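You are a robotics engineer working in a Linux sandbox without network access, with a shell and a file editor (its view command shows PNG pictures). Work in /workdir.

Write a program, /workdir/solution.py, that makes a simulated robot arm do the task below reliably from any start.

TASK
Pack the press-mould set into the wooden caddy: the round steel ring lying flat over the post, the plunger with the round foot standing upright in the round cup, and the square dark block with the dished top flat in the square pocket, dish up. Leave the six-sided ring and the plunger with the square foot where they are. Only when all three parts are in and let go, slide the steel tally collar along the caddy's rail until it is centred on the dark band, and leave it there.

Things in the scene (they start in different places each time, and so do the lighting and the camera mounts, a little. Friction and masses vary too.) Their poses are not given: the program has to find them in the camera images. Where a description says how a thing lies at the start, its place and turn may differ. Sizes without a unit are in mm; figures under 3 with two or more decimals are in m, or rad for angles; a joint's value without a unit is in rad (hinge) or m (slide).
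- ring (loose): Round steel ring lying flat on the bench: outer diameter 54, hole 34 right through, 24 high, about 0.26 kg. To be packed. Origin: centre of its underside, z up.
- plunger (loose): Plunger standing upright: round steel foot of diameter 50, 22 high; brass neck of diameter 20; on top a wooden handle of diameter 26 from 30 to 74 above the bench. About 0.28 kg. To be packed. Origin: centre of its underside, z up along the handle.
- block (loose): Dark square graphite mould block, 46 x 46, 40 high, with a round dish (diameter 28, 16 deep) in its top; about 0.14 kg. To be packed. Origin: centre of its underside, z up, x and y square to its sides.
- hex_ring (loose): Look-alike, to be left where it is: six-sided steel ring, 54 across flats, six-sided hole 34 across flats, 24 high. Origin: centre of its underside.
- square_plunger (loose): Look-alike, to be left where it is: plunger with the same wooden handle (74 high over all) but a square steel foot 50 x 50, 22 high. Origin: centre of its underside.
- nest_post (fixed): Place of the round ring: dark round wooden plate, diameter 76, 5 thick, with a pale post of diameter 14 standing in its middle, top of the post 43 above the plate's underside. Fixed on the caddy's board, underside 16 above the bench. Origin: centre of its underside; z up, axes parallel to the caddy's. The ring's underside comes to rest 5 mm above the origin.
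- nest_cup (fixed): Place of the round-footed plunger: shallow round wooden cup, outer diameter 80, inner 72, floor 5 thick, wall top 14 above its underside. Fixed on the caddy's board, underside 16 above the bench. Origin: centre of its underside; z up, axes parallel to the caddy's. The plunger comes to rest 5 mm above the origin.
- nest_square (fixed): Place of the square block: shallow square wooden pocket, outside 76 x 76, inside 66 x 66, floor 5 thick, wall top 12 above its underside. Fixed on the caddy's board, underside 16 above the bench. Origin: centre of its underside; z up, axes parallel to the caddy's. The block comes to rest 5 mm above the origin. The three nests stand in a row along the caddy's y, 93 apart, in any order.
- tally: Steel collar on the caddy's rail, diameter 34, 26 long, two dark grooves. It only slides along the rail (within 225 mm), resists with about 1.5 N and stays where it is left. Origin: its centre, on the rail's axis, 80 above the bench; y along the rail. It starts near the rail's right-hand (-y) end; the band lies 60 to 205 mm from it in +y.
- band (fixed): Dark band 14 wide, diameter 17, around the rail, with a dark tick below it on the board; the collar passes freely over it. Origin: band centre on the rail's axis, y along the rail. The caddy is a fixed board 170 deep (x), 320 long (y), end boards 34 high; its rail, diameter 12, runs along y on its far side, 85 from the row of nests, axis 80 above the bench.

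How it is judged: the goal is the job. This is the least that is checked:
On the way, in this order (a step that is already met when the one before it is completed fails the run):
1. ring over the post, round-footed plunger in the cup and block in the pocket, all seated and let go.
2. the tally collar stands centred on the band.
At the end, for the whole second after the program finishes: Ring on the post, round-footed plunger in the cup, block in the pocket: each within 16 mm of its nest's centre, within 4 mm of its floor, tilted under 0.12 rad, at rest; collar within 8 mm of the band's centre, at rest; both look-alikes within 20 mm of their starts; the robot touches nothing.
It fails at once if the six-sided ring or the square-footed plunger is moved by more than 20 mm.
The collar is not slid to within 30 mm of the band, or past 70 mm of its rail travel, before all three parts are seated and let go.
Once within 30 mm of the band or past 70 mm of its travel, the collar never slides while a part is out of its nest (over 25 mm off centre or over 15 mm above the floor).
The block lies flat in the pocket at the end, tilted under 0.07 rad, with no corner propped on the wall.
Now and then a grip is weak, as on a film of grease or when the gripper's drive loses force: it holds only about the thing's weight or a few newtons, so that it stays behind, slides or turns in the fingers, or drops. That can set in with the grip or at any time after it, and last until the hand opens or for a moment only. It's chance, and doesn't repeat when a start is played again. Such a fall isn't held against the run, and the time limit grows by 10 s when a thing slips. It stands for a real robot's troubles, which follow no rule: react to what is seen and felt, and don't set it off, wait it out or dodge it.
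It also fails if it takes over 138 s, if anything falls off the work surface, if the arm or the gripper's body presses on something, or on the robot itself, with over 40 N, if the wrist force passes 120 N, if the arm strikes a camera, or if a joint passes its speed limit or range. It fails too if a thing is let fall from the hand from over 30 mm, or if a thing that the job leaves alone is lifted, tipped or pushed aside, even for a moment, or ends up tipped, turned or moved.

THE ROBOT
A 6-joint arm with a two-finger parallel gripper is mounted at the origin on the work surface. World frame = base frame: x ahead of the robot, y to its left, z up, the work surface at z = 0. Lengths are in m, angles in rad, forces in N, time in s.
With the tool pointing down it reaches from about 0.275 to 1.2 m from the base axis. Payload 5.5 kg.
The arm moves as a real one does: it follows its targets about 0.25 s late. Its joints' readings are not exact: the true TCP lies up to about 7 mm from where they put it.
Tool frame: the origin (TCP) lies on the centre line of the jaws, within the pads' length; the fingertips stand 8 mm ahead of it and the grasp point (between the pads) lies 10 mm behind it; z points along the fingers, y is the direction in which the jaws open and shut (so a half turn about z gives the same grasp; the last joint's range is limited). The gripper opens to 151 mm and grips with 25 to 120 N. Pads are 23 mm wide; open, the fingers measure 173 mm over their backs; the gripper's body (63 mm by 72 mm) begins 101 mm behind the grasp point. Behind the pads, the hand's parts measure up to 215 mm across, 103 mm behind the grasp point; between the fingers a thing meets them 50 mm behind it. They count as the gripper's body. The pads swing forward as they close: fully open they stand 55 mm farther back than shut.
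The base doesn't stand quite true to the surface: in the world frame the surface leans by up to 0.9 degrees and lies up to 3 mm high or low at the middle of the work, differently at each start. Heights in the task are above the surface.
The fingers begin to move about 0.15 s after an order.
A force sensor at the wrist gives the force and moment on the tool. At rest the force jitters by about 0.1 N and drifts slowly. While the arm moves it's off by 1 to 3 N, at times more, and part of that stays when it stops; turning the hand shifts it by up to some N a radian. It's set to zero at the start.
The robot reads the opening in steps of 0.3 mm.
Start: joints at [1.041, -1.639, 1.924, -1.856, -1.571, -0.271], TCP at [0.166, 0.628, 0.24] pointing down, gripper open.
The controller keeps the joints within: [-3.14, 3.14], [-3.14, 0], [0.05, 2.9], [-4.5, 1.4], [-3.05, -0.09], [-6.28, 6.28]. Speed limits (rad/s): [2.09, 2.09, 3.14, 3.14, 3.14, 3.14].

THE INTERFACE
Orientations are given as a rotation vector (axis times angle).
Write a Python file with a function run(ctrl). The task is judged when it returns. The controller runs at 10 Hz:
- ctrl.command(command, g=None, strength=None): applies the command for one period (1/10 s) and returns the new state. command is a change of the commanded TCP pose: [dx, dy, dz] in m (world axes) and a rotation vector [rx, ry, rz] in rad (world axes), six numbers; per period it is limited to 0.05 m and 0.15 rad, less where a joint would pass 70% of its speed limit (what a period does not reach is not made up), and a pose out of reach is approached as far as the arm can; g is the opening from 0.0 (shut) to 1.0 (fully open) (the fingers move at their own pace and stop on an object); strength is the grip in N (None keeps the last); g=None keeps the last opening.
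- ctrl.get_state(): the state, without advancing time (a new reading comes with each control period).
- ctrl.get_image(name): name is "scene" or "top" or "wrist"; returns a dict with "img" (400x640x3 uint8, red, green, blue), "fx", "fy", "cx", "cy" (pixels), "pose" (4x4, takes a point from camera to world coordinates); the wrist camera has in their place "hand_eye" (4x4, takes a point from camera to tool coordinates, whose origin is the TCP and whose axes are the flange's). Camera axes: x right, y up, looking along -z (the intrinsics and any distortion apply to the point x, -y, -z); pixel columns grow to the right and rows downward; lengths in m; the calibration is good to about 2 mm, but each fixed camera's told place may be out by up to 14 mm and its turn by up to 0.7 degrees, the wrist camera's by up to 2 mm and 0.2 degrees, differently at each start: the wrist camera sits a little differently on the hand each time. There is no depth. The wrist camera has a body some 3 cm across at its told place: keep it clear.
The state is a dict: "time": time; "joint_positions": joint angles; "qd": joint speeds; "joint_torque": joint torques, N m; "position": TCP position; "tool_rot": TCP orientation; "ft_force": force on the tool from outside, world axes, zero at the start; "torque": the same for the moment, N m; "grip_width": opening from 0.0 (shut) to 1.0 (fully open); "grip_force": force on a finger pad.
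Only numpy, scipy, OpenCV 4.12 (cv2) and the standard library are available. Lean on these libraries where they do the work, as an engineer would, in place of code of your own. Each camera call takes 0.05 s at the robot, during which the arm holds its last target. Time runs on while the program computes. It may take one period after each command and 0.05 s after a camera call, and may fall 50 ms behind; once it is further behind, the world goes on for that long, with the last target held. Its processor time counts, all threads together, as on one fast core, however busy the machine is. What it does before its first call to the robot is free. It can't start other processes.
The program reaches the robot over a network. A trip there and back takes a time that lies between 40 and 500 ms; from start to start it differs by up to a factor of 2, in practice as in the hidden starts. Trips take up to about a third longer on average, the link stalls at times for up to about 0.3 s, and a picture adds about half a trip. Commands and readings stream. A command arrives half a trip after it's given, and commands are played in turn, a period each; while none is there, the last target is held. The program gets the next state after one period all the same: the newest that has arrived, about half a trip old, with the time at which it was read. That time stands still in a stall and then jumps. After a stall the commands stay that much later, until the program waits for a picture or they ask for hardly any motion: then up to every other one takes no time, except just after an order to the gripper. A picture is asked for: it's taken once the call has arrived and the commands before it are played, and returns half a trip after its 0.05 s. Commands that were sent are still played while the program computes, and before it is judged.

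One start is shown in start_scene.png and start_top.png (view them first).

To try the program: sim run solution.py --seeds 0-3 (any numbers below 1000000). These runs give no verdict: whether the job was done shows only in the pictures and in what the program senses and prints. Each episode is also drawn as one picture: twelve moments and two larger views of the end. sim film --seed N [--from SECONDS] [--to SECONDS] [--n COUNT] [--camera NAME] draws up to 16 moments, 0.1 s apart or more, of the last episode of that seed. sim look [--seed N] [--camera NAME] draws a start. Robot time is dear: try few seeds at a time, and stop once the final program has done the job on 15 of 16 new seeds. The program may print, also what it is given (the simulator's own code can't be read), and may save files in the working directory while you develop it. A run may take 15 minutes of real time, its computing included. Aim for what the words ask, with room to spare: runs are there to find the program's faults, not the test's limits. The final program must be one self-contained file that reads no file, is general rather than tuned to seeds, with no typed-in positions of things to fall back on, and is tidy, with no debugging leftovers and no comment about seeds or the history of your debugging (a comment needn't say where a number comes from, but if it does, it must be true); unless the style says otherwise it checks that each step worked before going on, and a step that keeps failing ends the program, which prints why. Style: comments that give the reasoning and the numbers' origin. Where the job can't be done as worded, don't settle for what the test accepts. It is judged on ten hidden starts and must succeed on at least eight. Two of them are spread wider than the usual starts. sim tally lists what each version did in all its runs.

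View /workdir/start_scene.png

View /workdir/start_top.png

```bash
cd /workdir; ls -la; sim --help; sim run --help; sim look --help; nproc; python3 -c "import scipy,numpy,cv2;print(scipy.__version__,numpy.__version__,cv2.__version__)"; python3 -c "import matplotlib"
```

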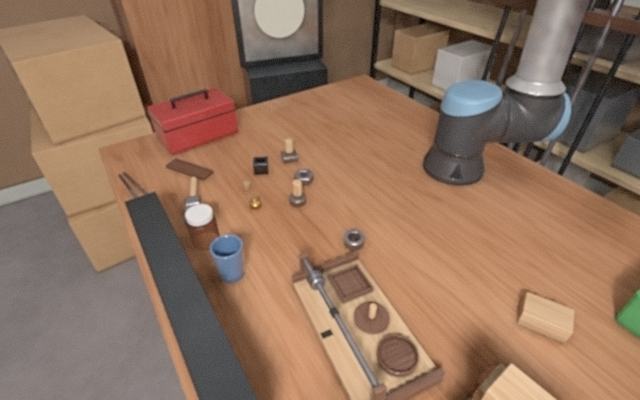

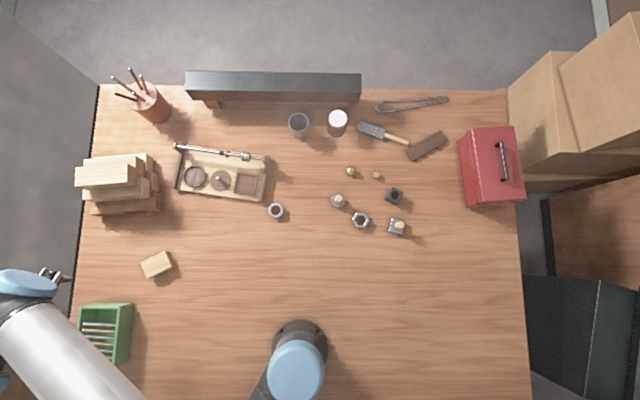

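```text
total 700
drwxr-xr-x  3 agent agent   4096 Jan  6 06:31 .
drwxr-xr-x 23 root  root    4096 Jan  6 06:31 ..
drwxr-xr-x  2 agent agent   4096 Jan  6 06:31 pics
-rw-r--r--  1 agent agent 365905 Jan  1  1970 start_scene.png
-rw-r--r--  1 agent agent 333223 Jan  1  1970 start_top.png
usage: sim [-h] {run,look,film,tally} ...

positional arguments:
  {run,look,film,tally}

options:
  -h, --help            show this help message and exit
usage: sim run [-h] [--seeds SEEDS] [--film] program

positional arguments:
  program

options:
  -h, --help     show this help message and exit
  --seeds SEEDS
  --film
usage: sim look [-h] [--seed SEED] [--camera CAMERA]

options:
  -h, --help       show this help message and exit
  --seed SEED
  --camera CAMERA
4
1.16.1 2.3.5 4.12.0
Traceback (most recent call last):
  File "<string>", line 1, in <module>
    import matplotlib
ModuleNotFoundError: No module named 'matplotlib'
```

```bash
cd /workdir; for s in 0 1 2 3 4 5 6 7 8 9 10 11; do sim look --seed $s --camera top; done; sim look --seed 0 --camera wrist; sim look --seed 0; ls pics; sim tally
```

```text
picture: /workdir/pics/look_1.png
picture: /workdir/pics/look_2.png
picture: /workdir/pics/look_3.png
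picture: /workdir/pics/look_4.png
picture: /workdir/pics/look_5.png
picture: /workdir/pics/look_6.png
picture: /workdir/pics/look_7.png
picture: /workdir/pics/look_8.png
picture: /workdir/pics/look_9.png
picture: /workdir/pics/look_10.png
picture: /workdir/pics/look_11.png
picture: /workdir/pics/look_12.png
picture: /workdir/pics/look_13.png
picture: /workdir/pics/look_14.png
look_1.png
look_10.png
look_11.png
look_12.png
look_13.png
look_14.png
look_2.png
look_3.png
look_4.png
look_5.png
look_6.png
look_7.png
look_8.png
look_9.png
no runs yet
```

```bash
cd /workdir; python3 -c "
import cv2,numpy as np
I=[cv2.imread(f'pics/look_{i}.png') for i in range(1,15)]
print([i.shape for i in I])
cv2.imwrite('m1.png',np.vstack([np.hstack(I[r*3:r*3+3]) for r in range(4)]))
cv2.imwrite('m2.png',np.hstack(I[12:14]))
"
```

View /workdir/m1.png

View /workdir/m2.png

```text
[(400, 640, 3), (400, 640, 3), (400, 640, 3), (400, 640, 3), (400, 640, 3), (400, 640, 3), (400, 640, 3), (400, 640, 3), (400, 640, 3), (400, 640, 3), (400, 640, 3), (400, 640, 3), (400, 640, 3), (400, 640, 3)]
```

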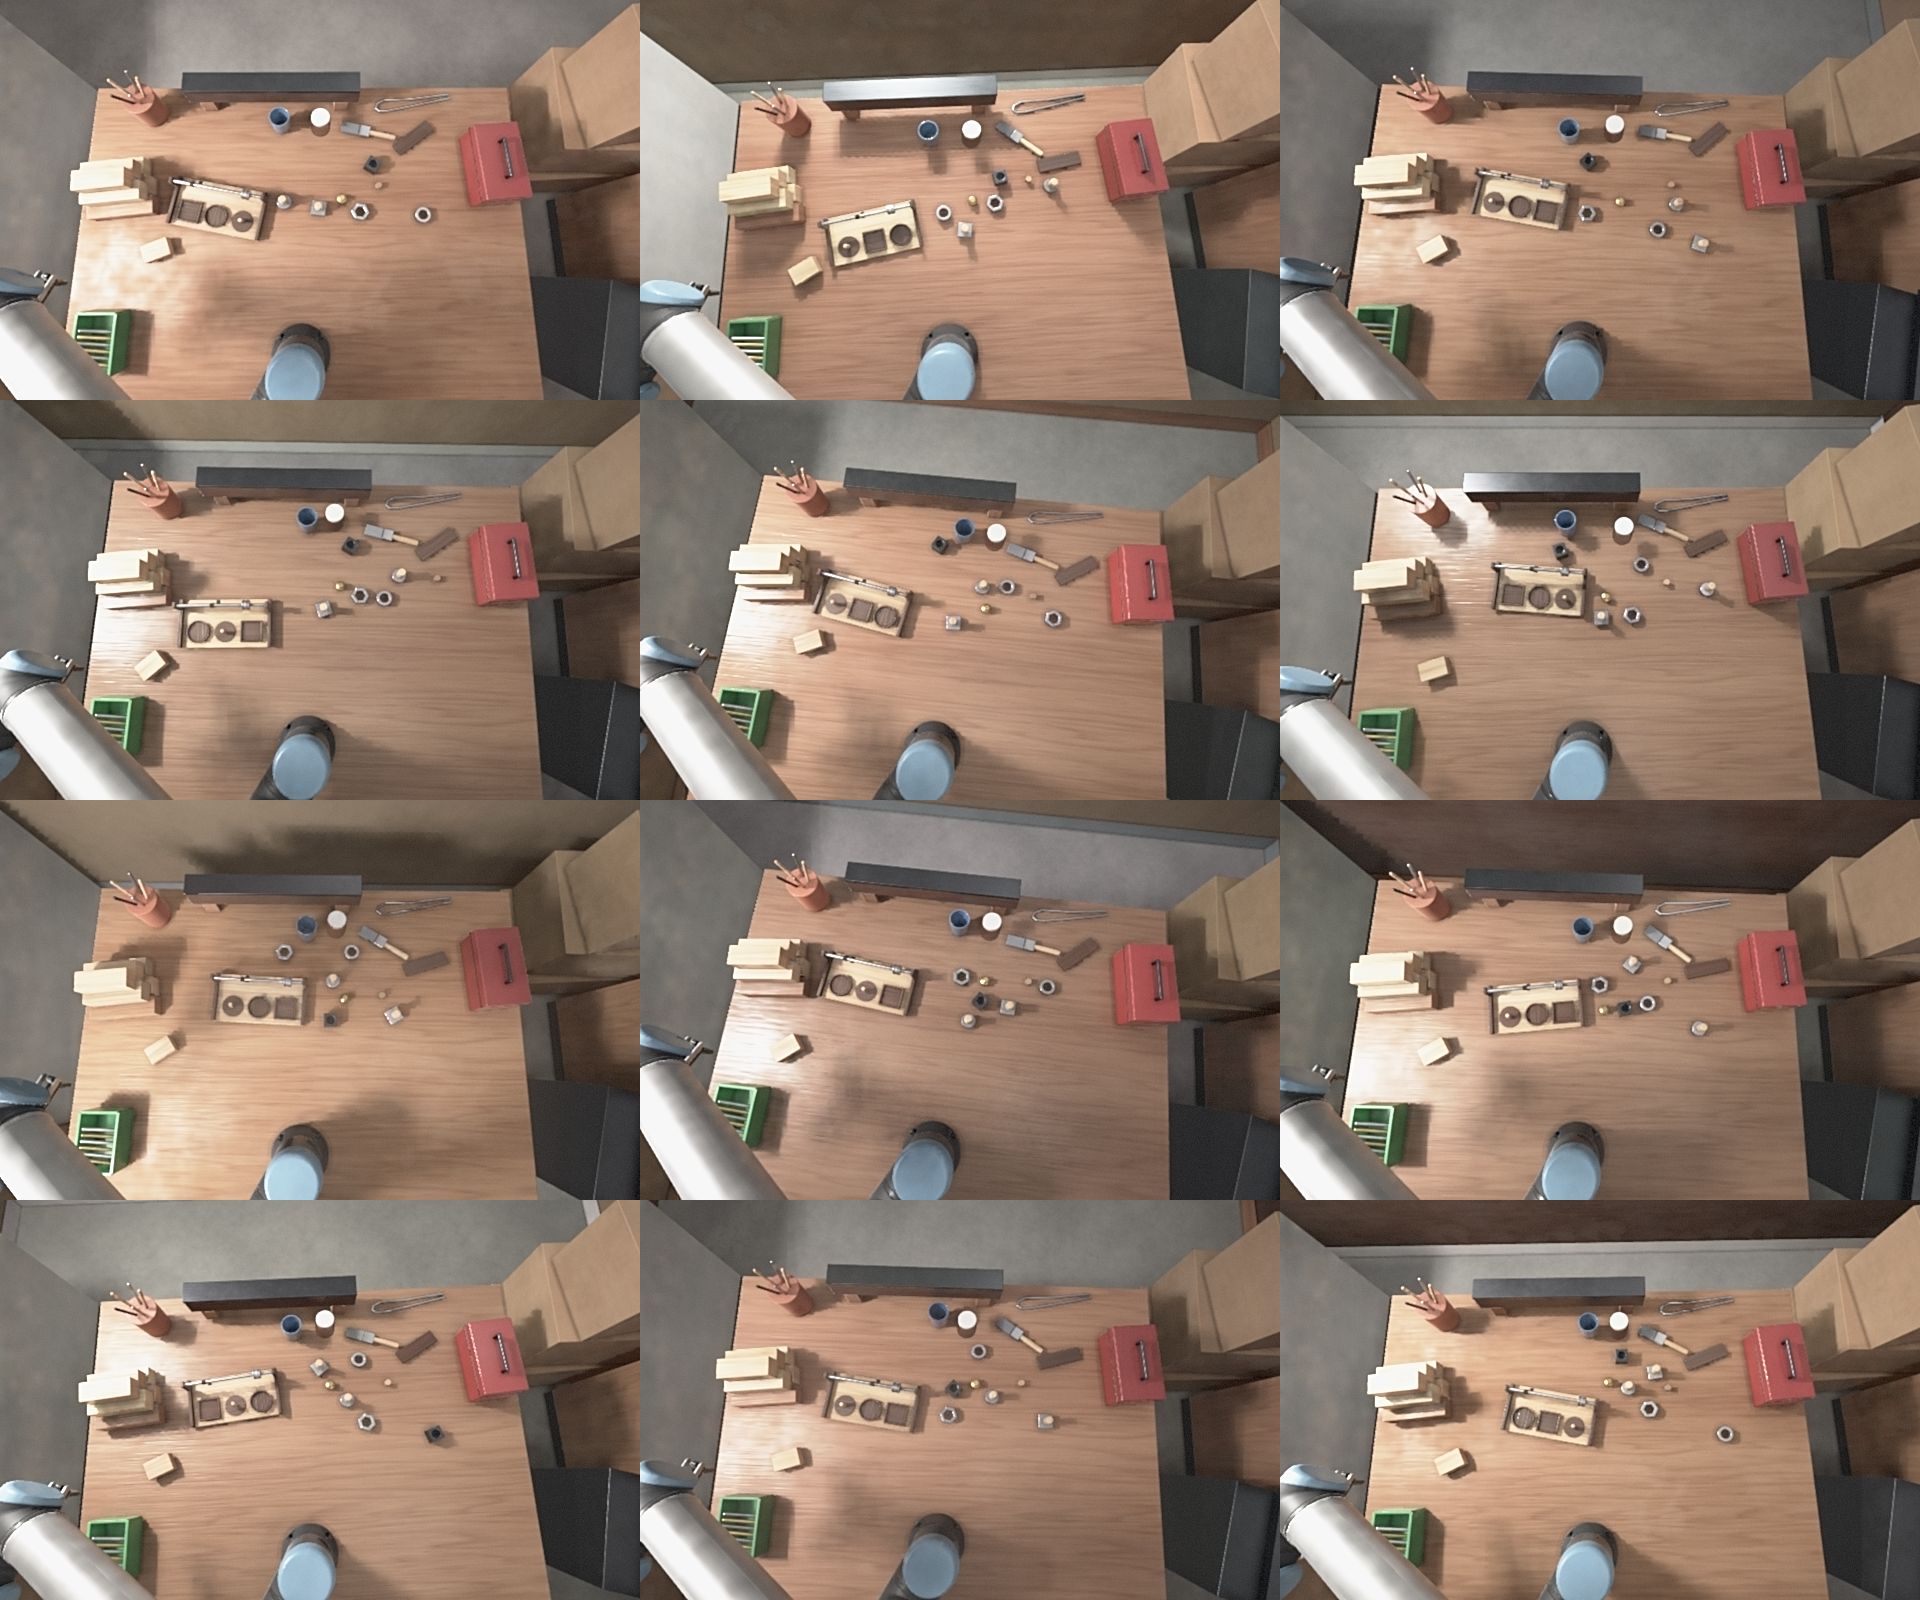

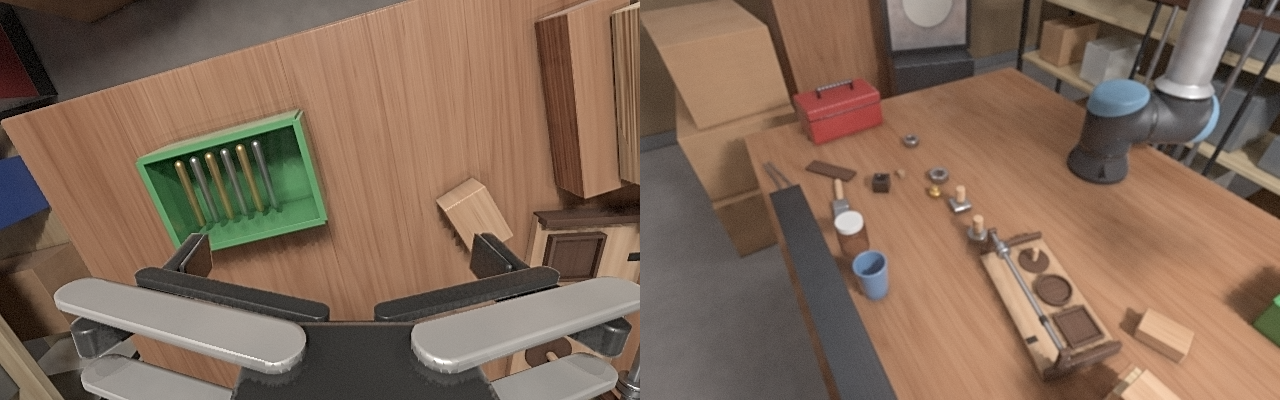

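```bash
cd /workdir; mkdir -p dev data; cat > dev/probe1.py <<'E'
import numpy as np, pickle, time
from scipy.spatial.transform import Rotation as R
def run(ctrl):
    np.set_printoptions(precision=4,suppress=True)
    s=ctrl.get_state(); print(s)
    out=[]
    for n in ['top','scene','wrist']:
        im=ctrl.get_image(n); print(n,{k:v for k,v in im.items() if k!='img'}, ctrl.get_state()['time'])
        out.append((n,im,ctrl.get_state()))
    p=np.array(s['position']); r=R.from_rotvec(s['tool_rot'])
    log=[]
    def go(P,yaw,g=None):
        nonlocal p,r
        Rt=R.from_euler('z',yaw)*R.from_matrix([[1,0,0],[0,-1,0],[0,0,-1]])
        d=np.array(P)-p; w=(Rt*r.inv()).as_rotvec()
        n=int(max(np.linalg.norm(d)/0.025,np.linalg.norm(w)/0.08,1)*1.5)+1
        u=np.linspace(0,1,n+1); u=np.diff(3*u**2-2*u**3)
        for k in u:
            s=ctrl.command(list(d*k)+list(w*k),g=g); log.append(s)
        p=np.array(P,float); r=Rt
        for k in range(8): s=ctrl.command([0]*6); log.append(s)
        im=ctrl.get_image('wrist'); s=ctrl.get_state(); out.append(('wrist',im,s))
        print(s['time'],np.array(s['position'])-p,s['joint_positions'],s['ft_force'],s['grip_width'])
    print(r.as_matrix())
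    yaw0=np.arctan2(r.as_matrix()[1,0],r.as_matrix()[0,0]); print(yaw0)
    Y=np.pi if abs(yaw0)>2.3 else (np.pi/2*np.sign(yaw0) if abs(yaw0)>.8 else 0)
    go([0.5,0.25,0.25],Y)
    go([0.6,0.25,0.15],Y,0.5)
    go([0.6,0.0,0.25],Y,0.0)
    go([0.6,-0.25,0.25],Y,1.0)
    go([0.6,-0.2,0.15],Y,0.5)
    out.append(('top',ctrl.get_image('top'),ctrl.get_state()))
    out.append(('scene',ctrl.get_image('scene'),ctrl.get_state()))
    pickle.dump((out,log),open('/workdir/data/p1.pkl','wb'))
E
time sim run dev/probe1.py --seeds 0
```

```text
seed 0: ran (15.65 s)
  peaks (forces smoothed over 0.04 s; joint_speed as a share of its limit): {'wrist_N': 1.12, 'joint_speed': 0.22}
  printed:
    {'time': 0.0, 'joint_positions': array([ 1.041 , -1.6387,  1.9242, -1.8563, -1.5708, -0.271 ]), 'qd': array([ 0.0008, -0.0002, -0.0007, -0.0009, -0.0007, -0.0001]), 'joint_torque': array([  0.0649, -41.2274, -46.9458,  -4.5097,  -0.0203,   0.01  ]), 'position': array([0.1664, 0.6284, 0.24  ]), 'tool_rot': array([ 2.4895,  1.9162, -0.    ]), 'ft_force': array([0., 0., 0.]), 'torque': array([-0.    , -0.0005,  0.0003]), 'grip_force': 0.0, 'grip_width': 0.9990716180371354}
    top {'fx': 341.09055752490764, 'fy': 341.09055752490764, 'cx': 320.9736069343318, 'cy': 197.8752947562703, 'pose': array([[-0.013 ,  0.9814, -0.1915,  0.2941],
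           [-0.9999, -0.0141, -0.0046, -0.0732],
           [-0.0072,  0.1915,  0.9815,  1.2017],
           [ 0.    ,  0.    ,  0.    ,  1.    ]])} 0.175
    scene {'fx': 380.4887234383442, 'fy': 380.4887234383442, 'cx': 315.2655648255054, 'cy': 194.31994060927298, 'pose': array([[-0.8543, -0.3332,  0.3989,  0.8973],
           [ 0.5194, -0.5746,  0.6325,  0.5956],
           [ 0.0184,  0.7476,  0.6639,  0.7512],
           [ 0.    ,  0.    ,  0.    ,  1.    ]])} 0.3917
    wrist {'fx': 325.32773063503413, 'fy': 325.32773063503413, 'cx': 323.5803893179354, 'cy': 197.69990451130482, 'hand_eye': array([[-0.0003,  0.9414,  0.3373,  0.0919],
           [ 1.    ,  0.0005, -0.0003, -0.0095],
           [-0.0005,  0.3373, -0.9414, -0.215 ],
           [ 0.    ,  0.    ,  0.    ,  1.    ]])} 0.6083
    [[ 0.2559  0.9667 -0.    ]
     [ 0.9667 -0.2559 -0.    ]
     [-0.     -0.     -1.    ]]
    1.3120220009381318
    4.75 [0. 0. 0.] [ 0.1472 -1.8071  2.0461 -1.8098 -1.5708 -1.4236] [-0.3097  0.1843 -0.2118] 0.9990716180371354
    6.6833 [-0.  0.  0.] [ 0.1238 -1.5807  2.0381 -2.0282 -1.5708 -1.447 ] [-0.0634  0.2188 -0.1891] 0.4995358090185677
    9.4333 [0. 0. 0.] [-0.2942 -1.7318  1.9873 -1.8263 -1.5708 -1.8649] [-0.4228  0.0039 -0.0397] 0.0
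    12.0917 [0. 0. 0.] [-0.6658 -1.6435  1.9104 -1.8377 -1.5707 -2.2365] [ 0.1166  0.3743 -0.1448] 0.9990716180371354
    13.8417 [-0. -0.  0.] [-0.6005 -1.6107  2.0672 -2.0273 -1.5708 -2.1712] [-0.7006 -0.0214 -0.0463] 0.4995358090185677
seed 0 drawn, picture: /workdir/pics/film_1_0.png
1 run

real	0m11.794s
user	0m0.025s
sys	0m0.004s
```

```bash
cd /workdir; python3 -c "
import cv2,numpy as np,pickle
o,l=pickle.load(open('data/p1.pkl','rb'))
I=[x[1]['img'][:,:,::-1] for x in o[2:]]
cv2.imwrite('m1.png',np.vstack([np.hstack(I[r*2:r*2+2]) for r in range(4)]))
for s in l[45:125]: print(s['time'],s['position'].round(4),round(s['grip_width'],3),s['ft_force'].round(2))
"
```

View /workdir/m1.png

View /workdir/pics/film_1_0.png

```text
5.45 [0.5351 0.2502 0.216 ] 0.553 [-1.16 -0.1   0.43]
5.55 [0.5497 0.2502 0.2014] 0.5 [-0.46  0.86  1.59]
5.65 [0.5644 0.2502 0.1868] 0.5 [-0.9   0.07  0.47]
5.7417 [0.5764 0.2502 0.1744] 0.5 [ 0.78 -0.61  0.71]
5.85 [0.5873 0.2501 0.1631] 0.5 [ 0.74 -0.16 -1.08]
5.95 [0.5934 0.25   0.1567] 0.5 [ 1.14 -0.16 -0.2 ]
6.0583 [0.5969 0.25   0.153 ] 0.5 [ 0.13  0.42 -0.42]
6.1417 [0.5984 0.25   0.1516] 0.5 [-0.46  0.41 -0.36]
6.25 [0.5993 0.25   0.1507] 0.5 [-0.4   0.04 -0.28]
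6.35 [0.5997 0.25   0.1503] 0.5 [-0.21  0.3  -0.07]
6.45 [0.5998 0.25   0.1502] 0.5 [-0.21  0.31 -0.24]
6.7917 [0.6  0.25 0.15] 0.5 [-0.2   0.31 -0.18]
6.875 [0.6  0.25 0.15] 0.5 [-0.25  0.35 -0.12]
6.9833 [0.6    0.2493 0.1503] 0.475 [-0.3   0.79 -0.24]
7.075 [0.5999 0.2469 0.1512] 0.379 [-0.41  0.88 -0.17]
7.1833 [0.6    0.2409 0.1536] 0.265 [-0.56  1.42  0.11]
7.2833 [0.6    0.2323 0.157 ] 0.157 [ 0.02  0.67 -0.93]
7.3833 [0.6002 0.2203 0.1619] 0.052 [-0.4   1.07 -0.07]
7.4833 [0.6004 0.2055 0.1678] 0.0 [-0.24  1.38 -0.48]
7.5833 [0.6006 0.1881 0.1748] 0.0 [ 0.9   0.68 -1.25]
7.6833 [0.6008 0.1689 0.1824] -0.0 [-1.84  0.45 -0.  ]
7.7833 [0.6009 0.1485 0.1907] 0.0 [ 0.3   1.38 -0.43]
7.8833 [0.601  0.1279 0.1989] 0.0 [-0.17  1.42  1.13]
7.9917 [0.601  0.1054 0.2078] -0.0 [-2.11 -0.8  -0.36]
8.0833 [0.601  0.0866 0.2154] -0.0 [-0.2   0.99  0.35]
8.175 [0.601  0.0687 0.2225] 0.0 [-1.46  0.81  0.18]
8.2833 [0.6009 0.0492 0.2304] 0.0 [ 0.45 -0.02 -0.39]
8.3833 [0.6008 0.0335 0.2366] 0.0 [-1.04 -0.85  0.98]
8.4833 [0.6006 0.0207 0.2417] 0.0 [-0.53 -0.94  0.87]
8.575 [0.6004 0.0121 0.2452] 0.0 [-0.18 -0.75 -0.74]
8.6833 [0.6003 0.0058 0.2477] 0.0 [-0.34 -0.74 -0.46]
8.775 [0.6002 0.003  0.2488] 0.0 [ 0.74 -0.13 -0.23]
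8.8833 [0.6001 0.0014 0.2495] 0.0 [-0.38  0.24 -0.3 ]
8.9833 [0.6    0.0006 0.2498] 0.0 [-0.52 -0.05  0.21]
9.0833 [6.000e-01 3.000e-04 2.499e-01] 0.0 [-0.78 -0.09 -0.03]
9.175 [6.0e-01 1.0e-04 2.5e-01] 0.0 [-0.52  0.01 -0.06]
9.5333 [0.6  0.   0.25] 0.0 [-0.39 -0.   -0.19]
9.625 [0.6  0.   0.25] 0.0 [-0.4   0.13  0.06]
9.7333 [ 6.0e-01 -4.0e-04  2.5e-01] -0.0 [-0.39  0.23 -0.21]
9.8333 [ 0.6    -0.0025  0.25  ] 0.094 [-0.2   0.79  0.26]
9.9333 [ 0.6    -0.0077  0.25  ] 0.202 [-1.02  1.22 -0.16]
10.0333 [ 0.6001 -0.0166  0.25  ] 0.307 [-0.21  2.58 -1.24]
10.1333 [ 0.6002 -0.029   0.25  ] 0.413 [ 0.53  1.54 -1.59]
10.2333 [ 0.6004 -0.0448  0.25  ] 0.52 [-1.93  1.91  0.3 ]
10.3333 [ 0.6006 -0.0633  0.25  ] 0.625 [ 0.36  0.2  -0.61]
10.4333 [ 0.6008 -0.0837  0.2501] 0.731 [0.28 1.02 0.4 ]
10.5333 [ 0.6009 -0.1055  0.2501] 0.836 [ 0.28 -0.27  1.05]
10.6333 [ 0.601  -0.128   0.2501] 0.929 [ 1.18 -1.79 -0.05]
10.7333 [ 0.601  -0.1504  0.2501] 0.995 [ 0.5  -0.95  0.67]
10.8333 [ 0.601  -0.172   0.2501] 0.999 [-0.83 -0.79 -0.78]
10.9333 [ 0.6008 -0.192   0.2501] 0.999 [ 0.01 -1.37 -0.9 ]
11.0167 [ 0.6007 -0.207   0.2501] 0.999 [ 0.25 -0.93  0.4 ]
11.125 [ 0.6005 -0.2235  0.2501] 0.999 [-1.13 -0.99 -0.04]
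11.2333 [ 0.6003 -0.2356  0.25  ] 0.999 [-0.83  0.29 -0.07]
11.3333 [ 0.6002 -0.2426  0.25  ] 0.999 [-1.09 -0.65 -0.52]
11.425 [ 0.6001 -0.2462  0.25  ] 0.999 [-0.25 -0.78 -1.1 ]
11.5417 [ 0.6    -0.2484  0.25  ] 0.999 [-0.25 -0.07 -0.54]
11.6333 [ 0.6    -0.2492  0.25  ] 0.999 [-0.42  0.11  0.28]
11.7333 [ 0.6    -0.2496  0.25  ] 0.999 [ 0.07  0.14 -0.13]
11.8333 [ 0.6    -0.2498  0.25  ] 0.999 [-0.22  0.25 -0.24]
12.175 [ 0.6  -0.25  0.25] 0.999 [-0.03  0.21 -0.25]
12.2917 [ 0.6    -0.2499  0.25  ] 0.999 [-0.1   0.27 -0.02]
12.3917 [ 0.6001 -0.2492  0.2485] 0.981 [-0.75  0.12  0.42]
12.4917 [ 0.6003 -0.2466  0.243 ] 0.907 [-0.47  0.78  1.02]
12.6 [ 0.6005 -0.2407  0.231 ] 0.797 [0.08 0.92 1.49]
12.6917 [ 0.6006 -0.2337  0.2168] 0.685 [-0.96 -0.6   0.16]
12.7833 [ 0.6007 -0.2258  0.2009] 0.562 [-1.31  0.4   0.02]
12.8833 [ 0.6006 -0.2172  0.1836] 0.5 [-1.27  0.84 -0.33]
12.9917 [ 0.6003 -0.2095  0.1683] 0.5 [-0.39 -0.57 -1.  ]
13.1 [ 0.6001 -0.2046  0.1588] 0.5 [ 0.02  1.33 -1.16]
13.2 [ 0.6    -0.2022  0.1542] 0.5 [-0.48  0.3  -0.02]
13.2917 [ 0.6    -0.2011  0.1521] 0.5 [-0.34 -0.24 -0.73]
13.3917 [ 0.6    -0.2005  0.151 ] 0.5 [-0.43 -0.11 -0.11]
13.4833 [ 0.6    -0.2002  0.1505] 0.5 [-1.11  0.29 -0.04]
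13.5833 [ 0.6    -0.2001  0.1503] 0.5 [-0.8   0.16  0.04]
```

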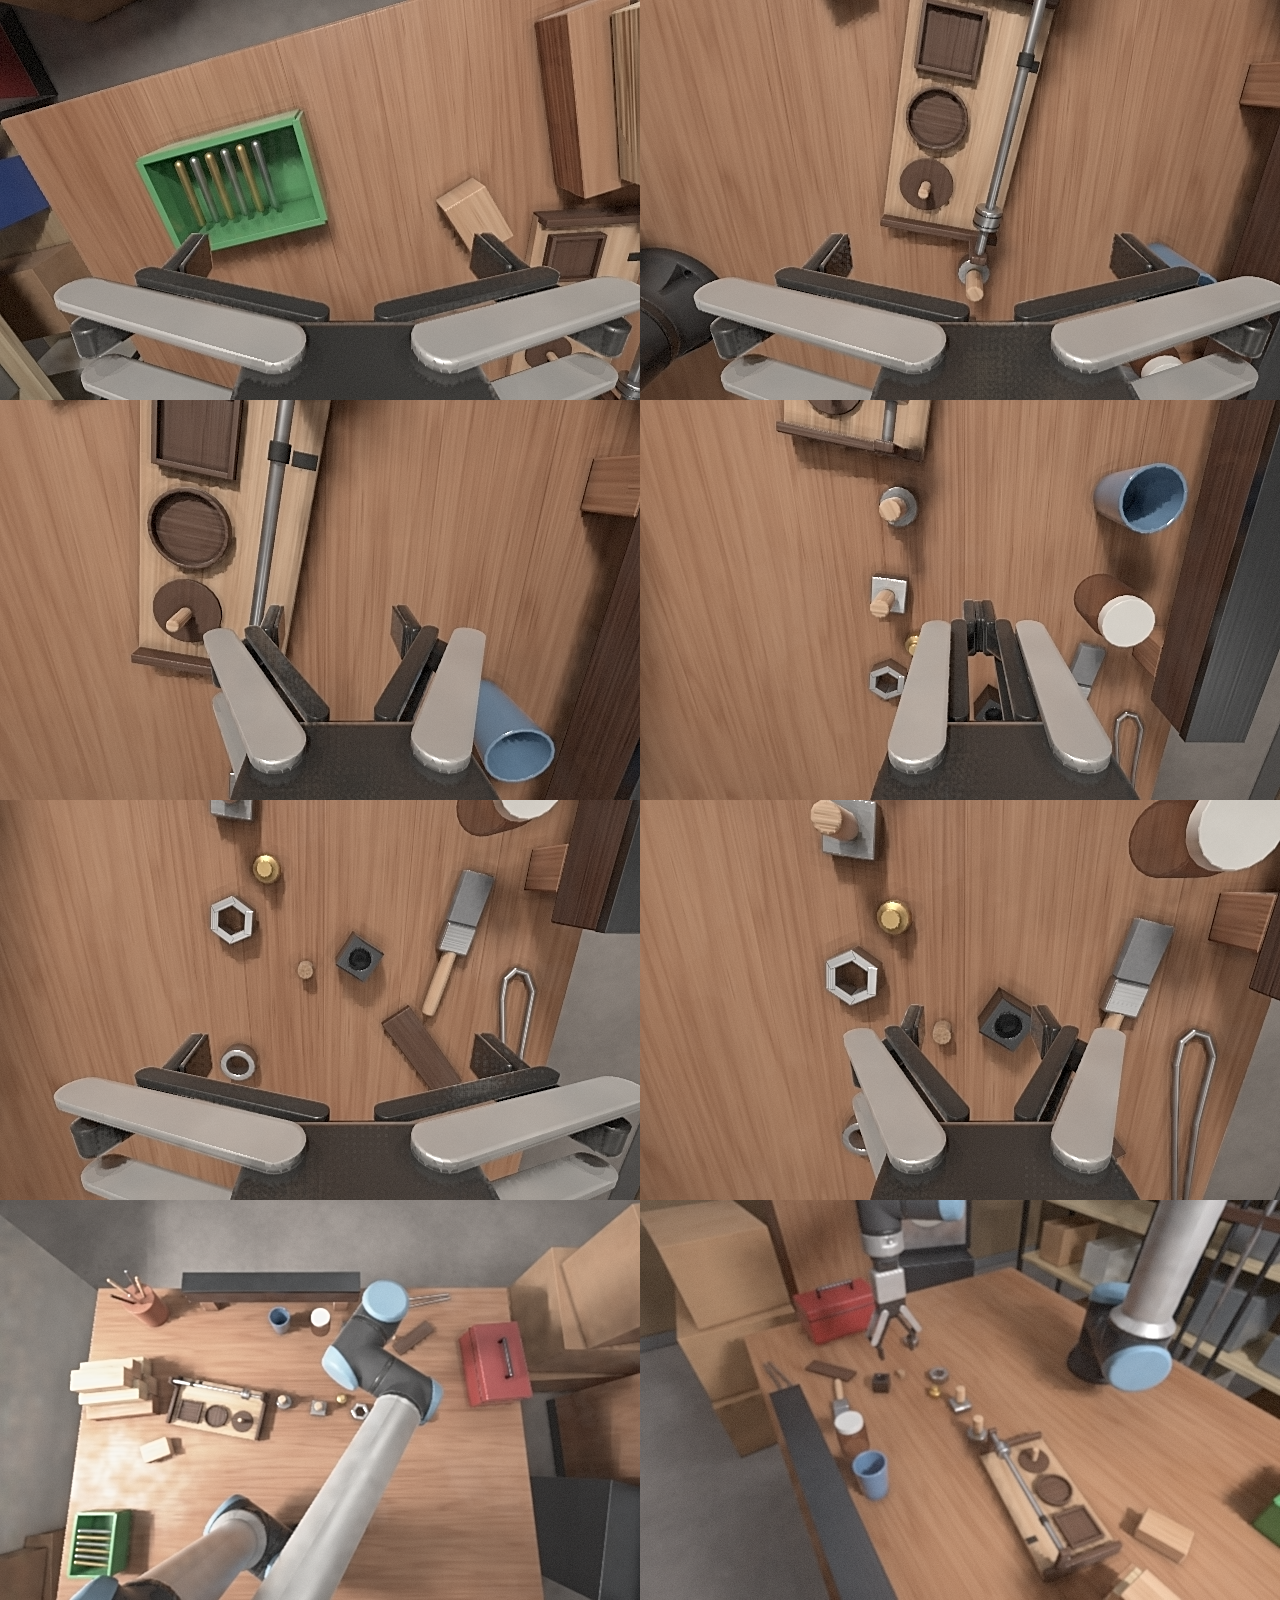

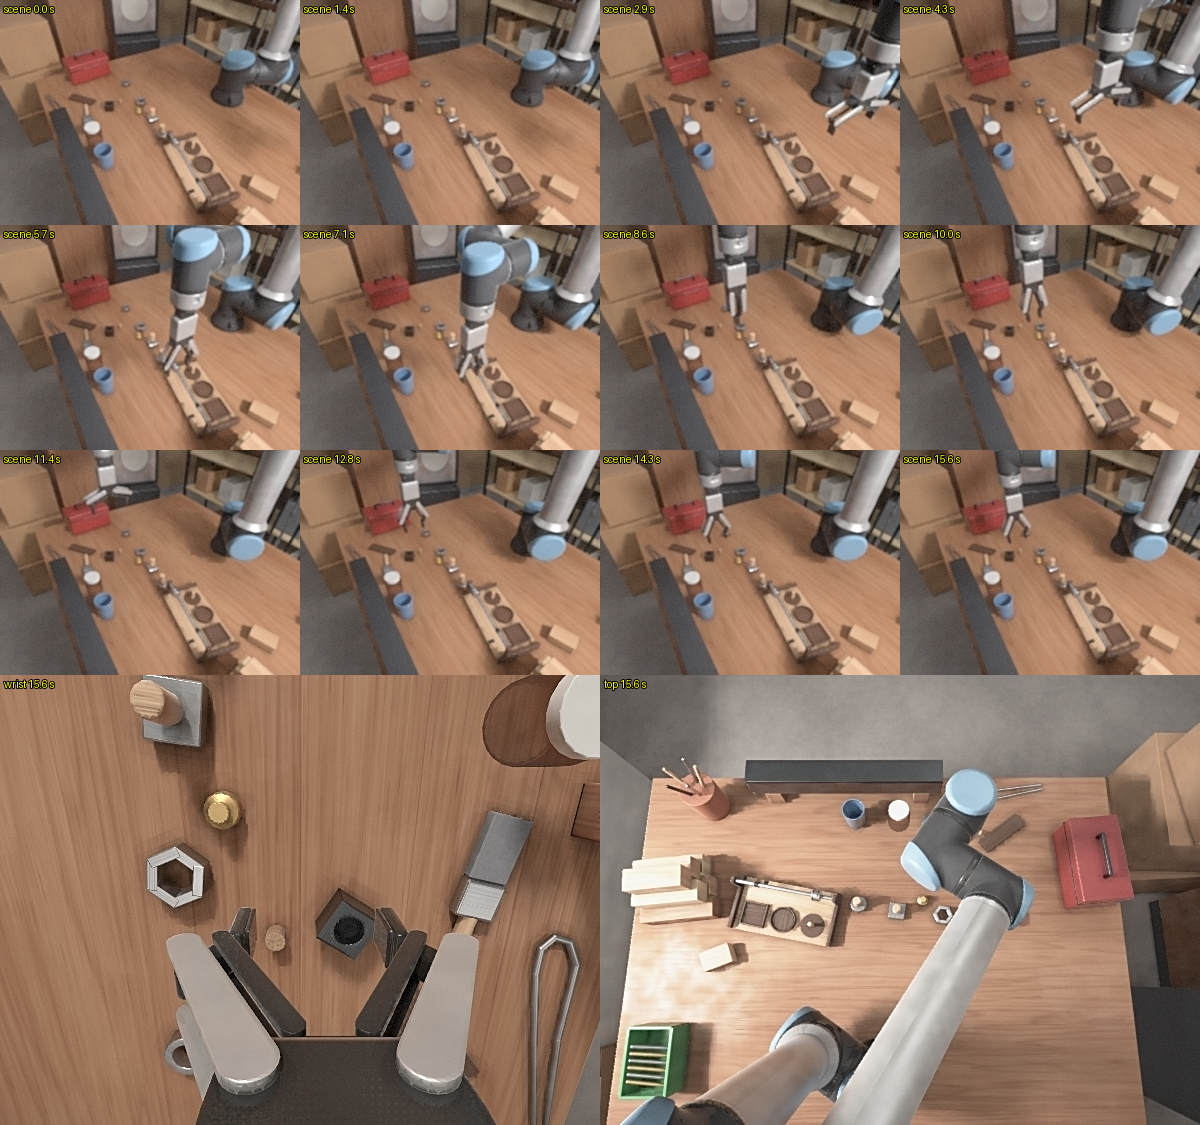

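```bash
cd /workdir; cat > dev/probe2.py <<'E'
import numpy as np, pickle, time, zlib
from scipy.spatial.transform import Rotation as R
def run(ctrl):
    np.set_printoptions(precision=4,suppress=True)
    s=ctrl.get_state()
    out=[]
    im=ctrl.get_image('top'); out.append(('top',im,ctrl.get_state()))
    tag=int(abs(im['pose'][0,3])*1e6)%10000
    p=np.array(s['position']); r=R.from_rotvec(s['tool_rot'])
    def go(P,yaw,g=None):
        nonlocal p,r
        Rt=R.from_euler('z',yaw)*R.from_matrix([[1,0,0],[0,-1,0],[0,0,-1]])
        d=np.array(P)-p; w=(Rt*r.inv()).as_rotvec()
        n=int(max(np.linalg.norm(d)/0.04,np.linalg.norm(w)/0.12,2)*1.5)+1
        u=np.linspace(0,1,n+1); u=np.diff(3*u**2-2*u**3)
        for k in u: s=ctrl.command(list(d*k)+list(w*k),g=g)
        p=np.array(P,float); r=Rt
        for k in range(6): s=ctrl.command([0]*6)
        t=s['time'];e0=np.array(s['position'])-p
        im=ctrl.get_image('wrist'); s=ctrl.get_state(); out.append(('wrist',im,s))
        print(s['time'],round(s['time']-t,3),e0,np.array(s['position'])-p)
    for y in [0.30,0.14,-0.02,-0.18,-0.34,-0.5]: go([0.57,y,0.24],np.pi/2)
    go([0.57,-0.15,0.16],0,0.5)
    go([0.53,0.2,0.16],0,1.0)
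    print(tag)
    pickle.dump(out,open(f'/workdir/data/s_{tag}.pkl','wb'))
E
time sim run dev/probe2.py --seeds 1-6; ls -tr data
```

```text
seed 1: ran (16.87 s)
  peaks (forces smoothed over 0.04 s; joint_speed as a share of its limit): {'wrist_N': 1.99, 'joint_speed': 0.45}
  printed:
    2.9917 0.233 [-0.0007  0.0006 -0.    ] [-0.0001  0.0001 -0.    ]
    4.4167 0.225 [0.0002 0.002  0.    ] [ 0.      0.0004 -0.    ]
    5.9667 0.242 [ 0.0001  0.0017 -0.    ] [0.     0.0002 0.    ]
    7.4917 0.233 [ 0.0001  0.0017 -0.    ] [0.     0.0003 0.    ]
    9.0333 0.25 [0.0001 0.0018 0.    ] [0.     0.0003 0.    ]
    10.4667 0.242 [ 0.0001  0.0021 -0.    ] [ 0.      0.0003 -0.    ]
    13.2833 0.217 [ 0.     -0.0006  0.0002] [ 0.     -0.0001  0.    ]
    15.5167 0.233 [ 0.0002 -0.0012  0.    ] [ 0.     -0.0002  0.    ]
    1458
seed 2: ran (17.22 s)
  peaks (forces smoothed over 0.04 s; joint_speed as a share of its limit): {'wrist_N': 1.96, 'joint_speed': 0.46}
  printed:
    3.0417 0.258 [-0.0008  0.0007  0.    ] [-0.0001  0.0001 -0.    ]
    4.5167 0.292 [0.0002 0.0026 0.    ] [0.     0.0003 0.    ]
    6.0667 0.25 [0.0001 0.002  0.    ] [0.     0.0003 0.    ]
    7.65 0.267 [0.0001 0.002  0.    ] [0.     0.0003 0.    ]
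    9.225 0.283 [0.0001 0.0021 0.    ] [0.     0.0002 0.    ]
    10.725 0.3 [0.0001 0.0028 0.    ] [ 0.      0.0003 -0.    ]
    13.6 0.275 [ 0.     -0.0007  0.0002] [ 0.     -0.0001  0.    ]
    15.8583 0.267 [ 0.0003 -0.0014  0.    ] [ 0.0001 -0.0002  0.    ]
    1564
seed 3: ran (16.57 s)
  peaks (forces smoothed over 0.04 s; joint_speed as a share of its limit): {'wrist_N': 1.98, 'joint_speed': 0.46}
  printed:
    2.9333 0.2 [-0.0006  0.0005  0.    ] [-0.0001  0.0001 -0.    ]
    4.3333 0.192 [0.0001 0.0017 0.    ] [0.     0.0004 0.    ]
    5.85 0.208 [ 0.0001  0.0014 -0.    ] [0.     0.0003 0.    ]
    7.3167 0.167 [ 0.0001  0.0013 -0.    ] [0.     0.0003 0.    ]
    8.85 0.217 [ 0.0001  0.0017 -0.    ] [ 0.      0.0003 -0.    ]
    10.2333 0.183 [0.0001 0.0016 0.    ] [ 0.      0.0004 -0.    ]
    12.9917 0.158 [ 0.     -0.0005  0.0001] [ 0.     -0.0002  0.0001]
    15.225 0.192 [ 0.0002 -0.001   0.    ] [ 0.     -0.0002 -0.    ]
    8672
seed 4: ran (17.32 s)
  peaks (forces smoothed over 0.04 s; joint_speed as a share of its limit): {'wrist_N': 1.97, 'joint_speed': 0.46}
  printed:
    3.075 0.283 [-0.0009  0.0008  0.    ] [-0.0001  0.0001  0.    ]
    4.5667 0.283 [0.0002 0.0026 0.    ] [0.0001 0.0003 0.    ]
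    6.15 0.275 [0.0001 0.002  0.    ] [0.     0.0003 0.    ]
    7.7417 0.3 [0.0001 0.0023 0.    ] [0.     0.0002 0.    ]
    9.325 0.292 [ 0.0001  0.0023 -0.    ] [0.     0.0002 0.    ]
    10.7833 0.267 [ 0.0001  0.0027 -0.    ] [ 0.      0.0004 -0.    ]
    13.675 0.283 [ 0.     -0.0007  0.0002] [ 0.     -0.0001  0.    ]
    15.9417 0.283 [ 0.0003 -0.0016  0.    ] [ 0.     -0.0002 -0.    ]
    9778
seed 5: ran (16.78 s)
  peaks (forces smoothed over 0.04 s; joint_speed as a share of its limit): {'wrist_N': 1.99, 'joint_speed': 0.45}
  printed:
    3.0083 0.258 [-0.0007  0.0006 -0.    ] [-0.0001  0.0001  0.    ]
    4.425 0.217 [0.0001 0.0018 0.    ] [ 0.      0.0003 -0.    ]
    5.925 0.2 [ 0.0001  0.0014 -0.    ] [0.     0.0003 0.    ]
    7.4333 0.208 [ 0.0001  0.0015 -0.    ] [0.     0.0003 0.    ]
    8.9417 0.208 [ 0.0001  0.0015 -0.    ] [ 0.      0.0003 -0.    ]
    10.35 0.208 [ 0.0001  0.0019 -0.    ] [0.     0.0004 0.    ]
    13.175 0.217 [ 0.     -0.0006  0.0001] [ 0.     -0.0001  0.    ]
    15.4417 0.267 [ 0.0002 -0.0011 -0.    ] [ 0.     -0.0002 -0.    ]
    799
seed 6: ran (16.83 s)
  peaks (forces smoothed over 0.04 s; joint_speed as a share of its limit): {'wrist_N': 2.05, 'joint_speed': 0.45}
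  printed:
    3.0417 0.3 [-0.0024  0.0021 -0.    ] [-0.0003  0.0002 -0.    ]
    4.45 0.208 [0.0001 0.0018 0.    ] [0.     0.0004 0.    ]
    5.9667 0.225 [0.0001 0.0016 0.    ] [-0.      0.0003 -0.    ]
    7.475 0.208 [ 0.0001  0.0016 -0.    ] [-0.      0.0003 -0.    ]
    8.9917 0.208 [ 0.      0.0014 -0.    ] [-0.      0.0003 -0.    ]
    10.4167 0.242 [ 0.     0.002 -0.   ] [-0.      0.0003 -0.    ]
    13.2333 0.217 [-0.     -0.0009  0.0002] [-0.     -0.0002  0.    ]
    15.475 0.242 [ 0.0001 -0.001  -0.    ] [ 0.     -0.0002 -0.    ]
    7077
seed 1 drawn, picture: /workdir/pics/film_7_1.png
seed 2 drawn, picture: /workdir/pics/film_7_2.png
seed 3 drawn, picture: /workdir/pics/film_7_3.png
seed 4 drawn, picture: /workdir/pics/film_7_4.png
seed 5 drawn, picture: /workdir/pics/film_7_5.png
seed 6 drawn, picture: /workdir/pics/film_7_6.png
6 run
p1.pkl
s_8672.pkl
s_1564.pkl
s_1458.pkl
s_9778.pkl
s_799.pkl
s_7077.pkl

real	0m24.963s
user	0m0.031s
sys	0m0.000s
```

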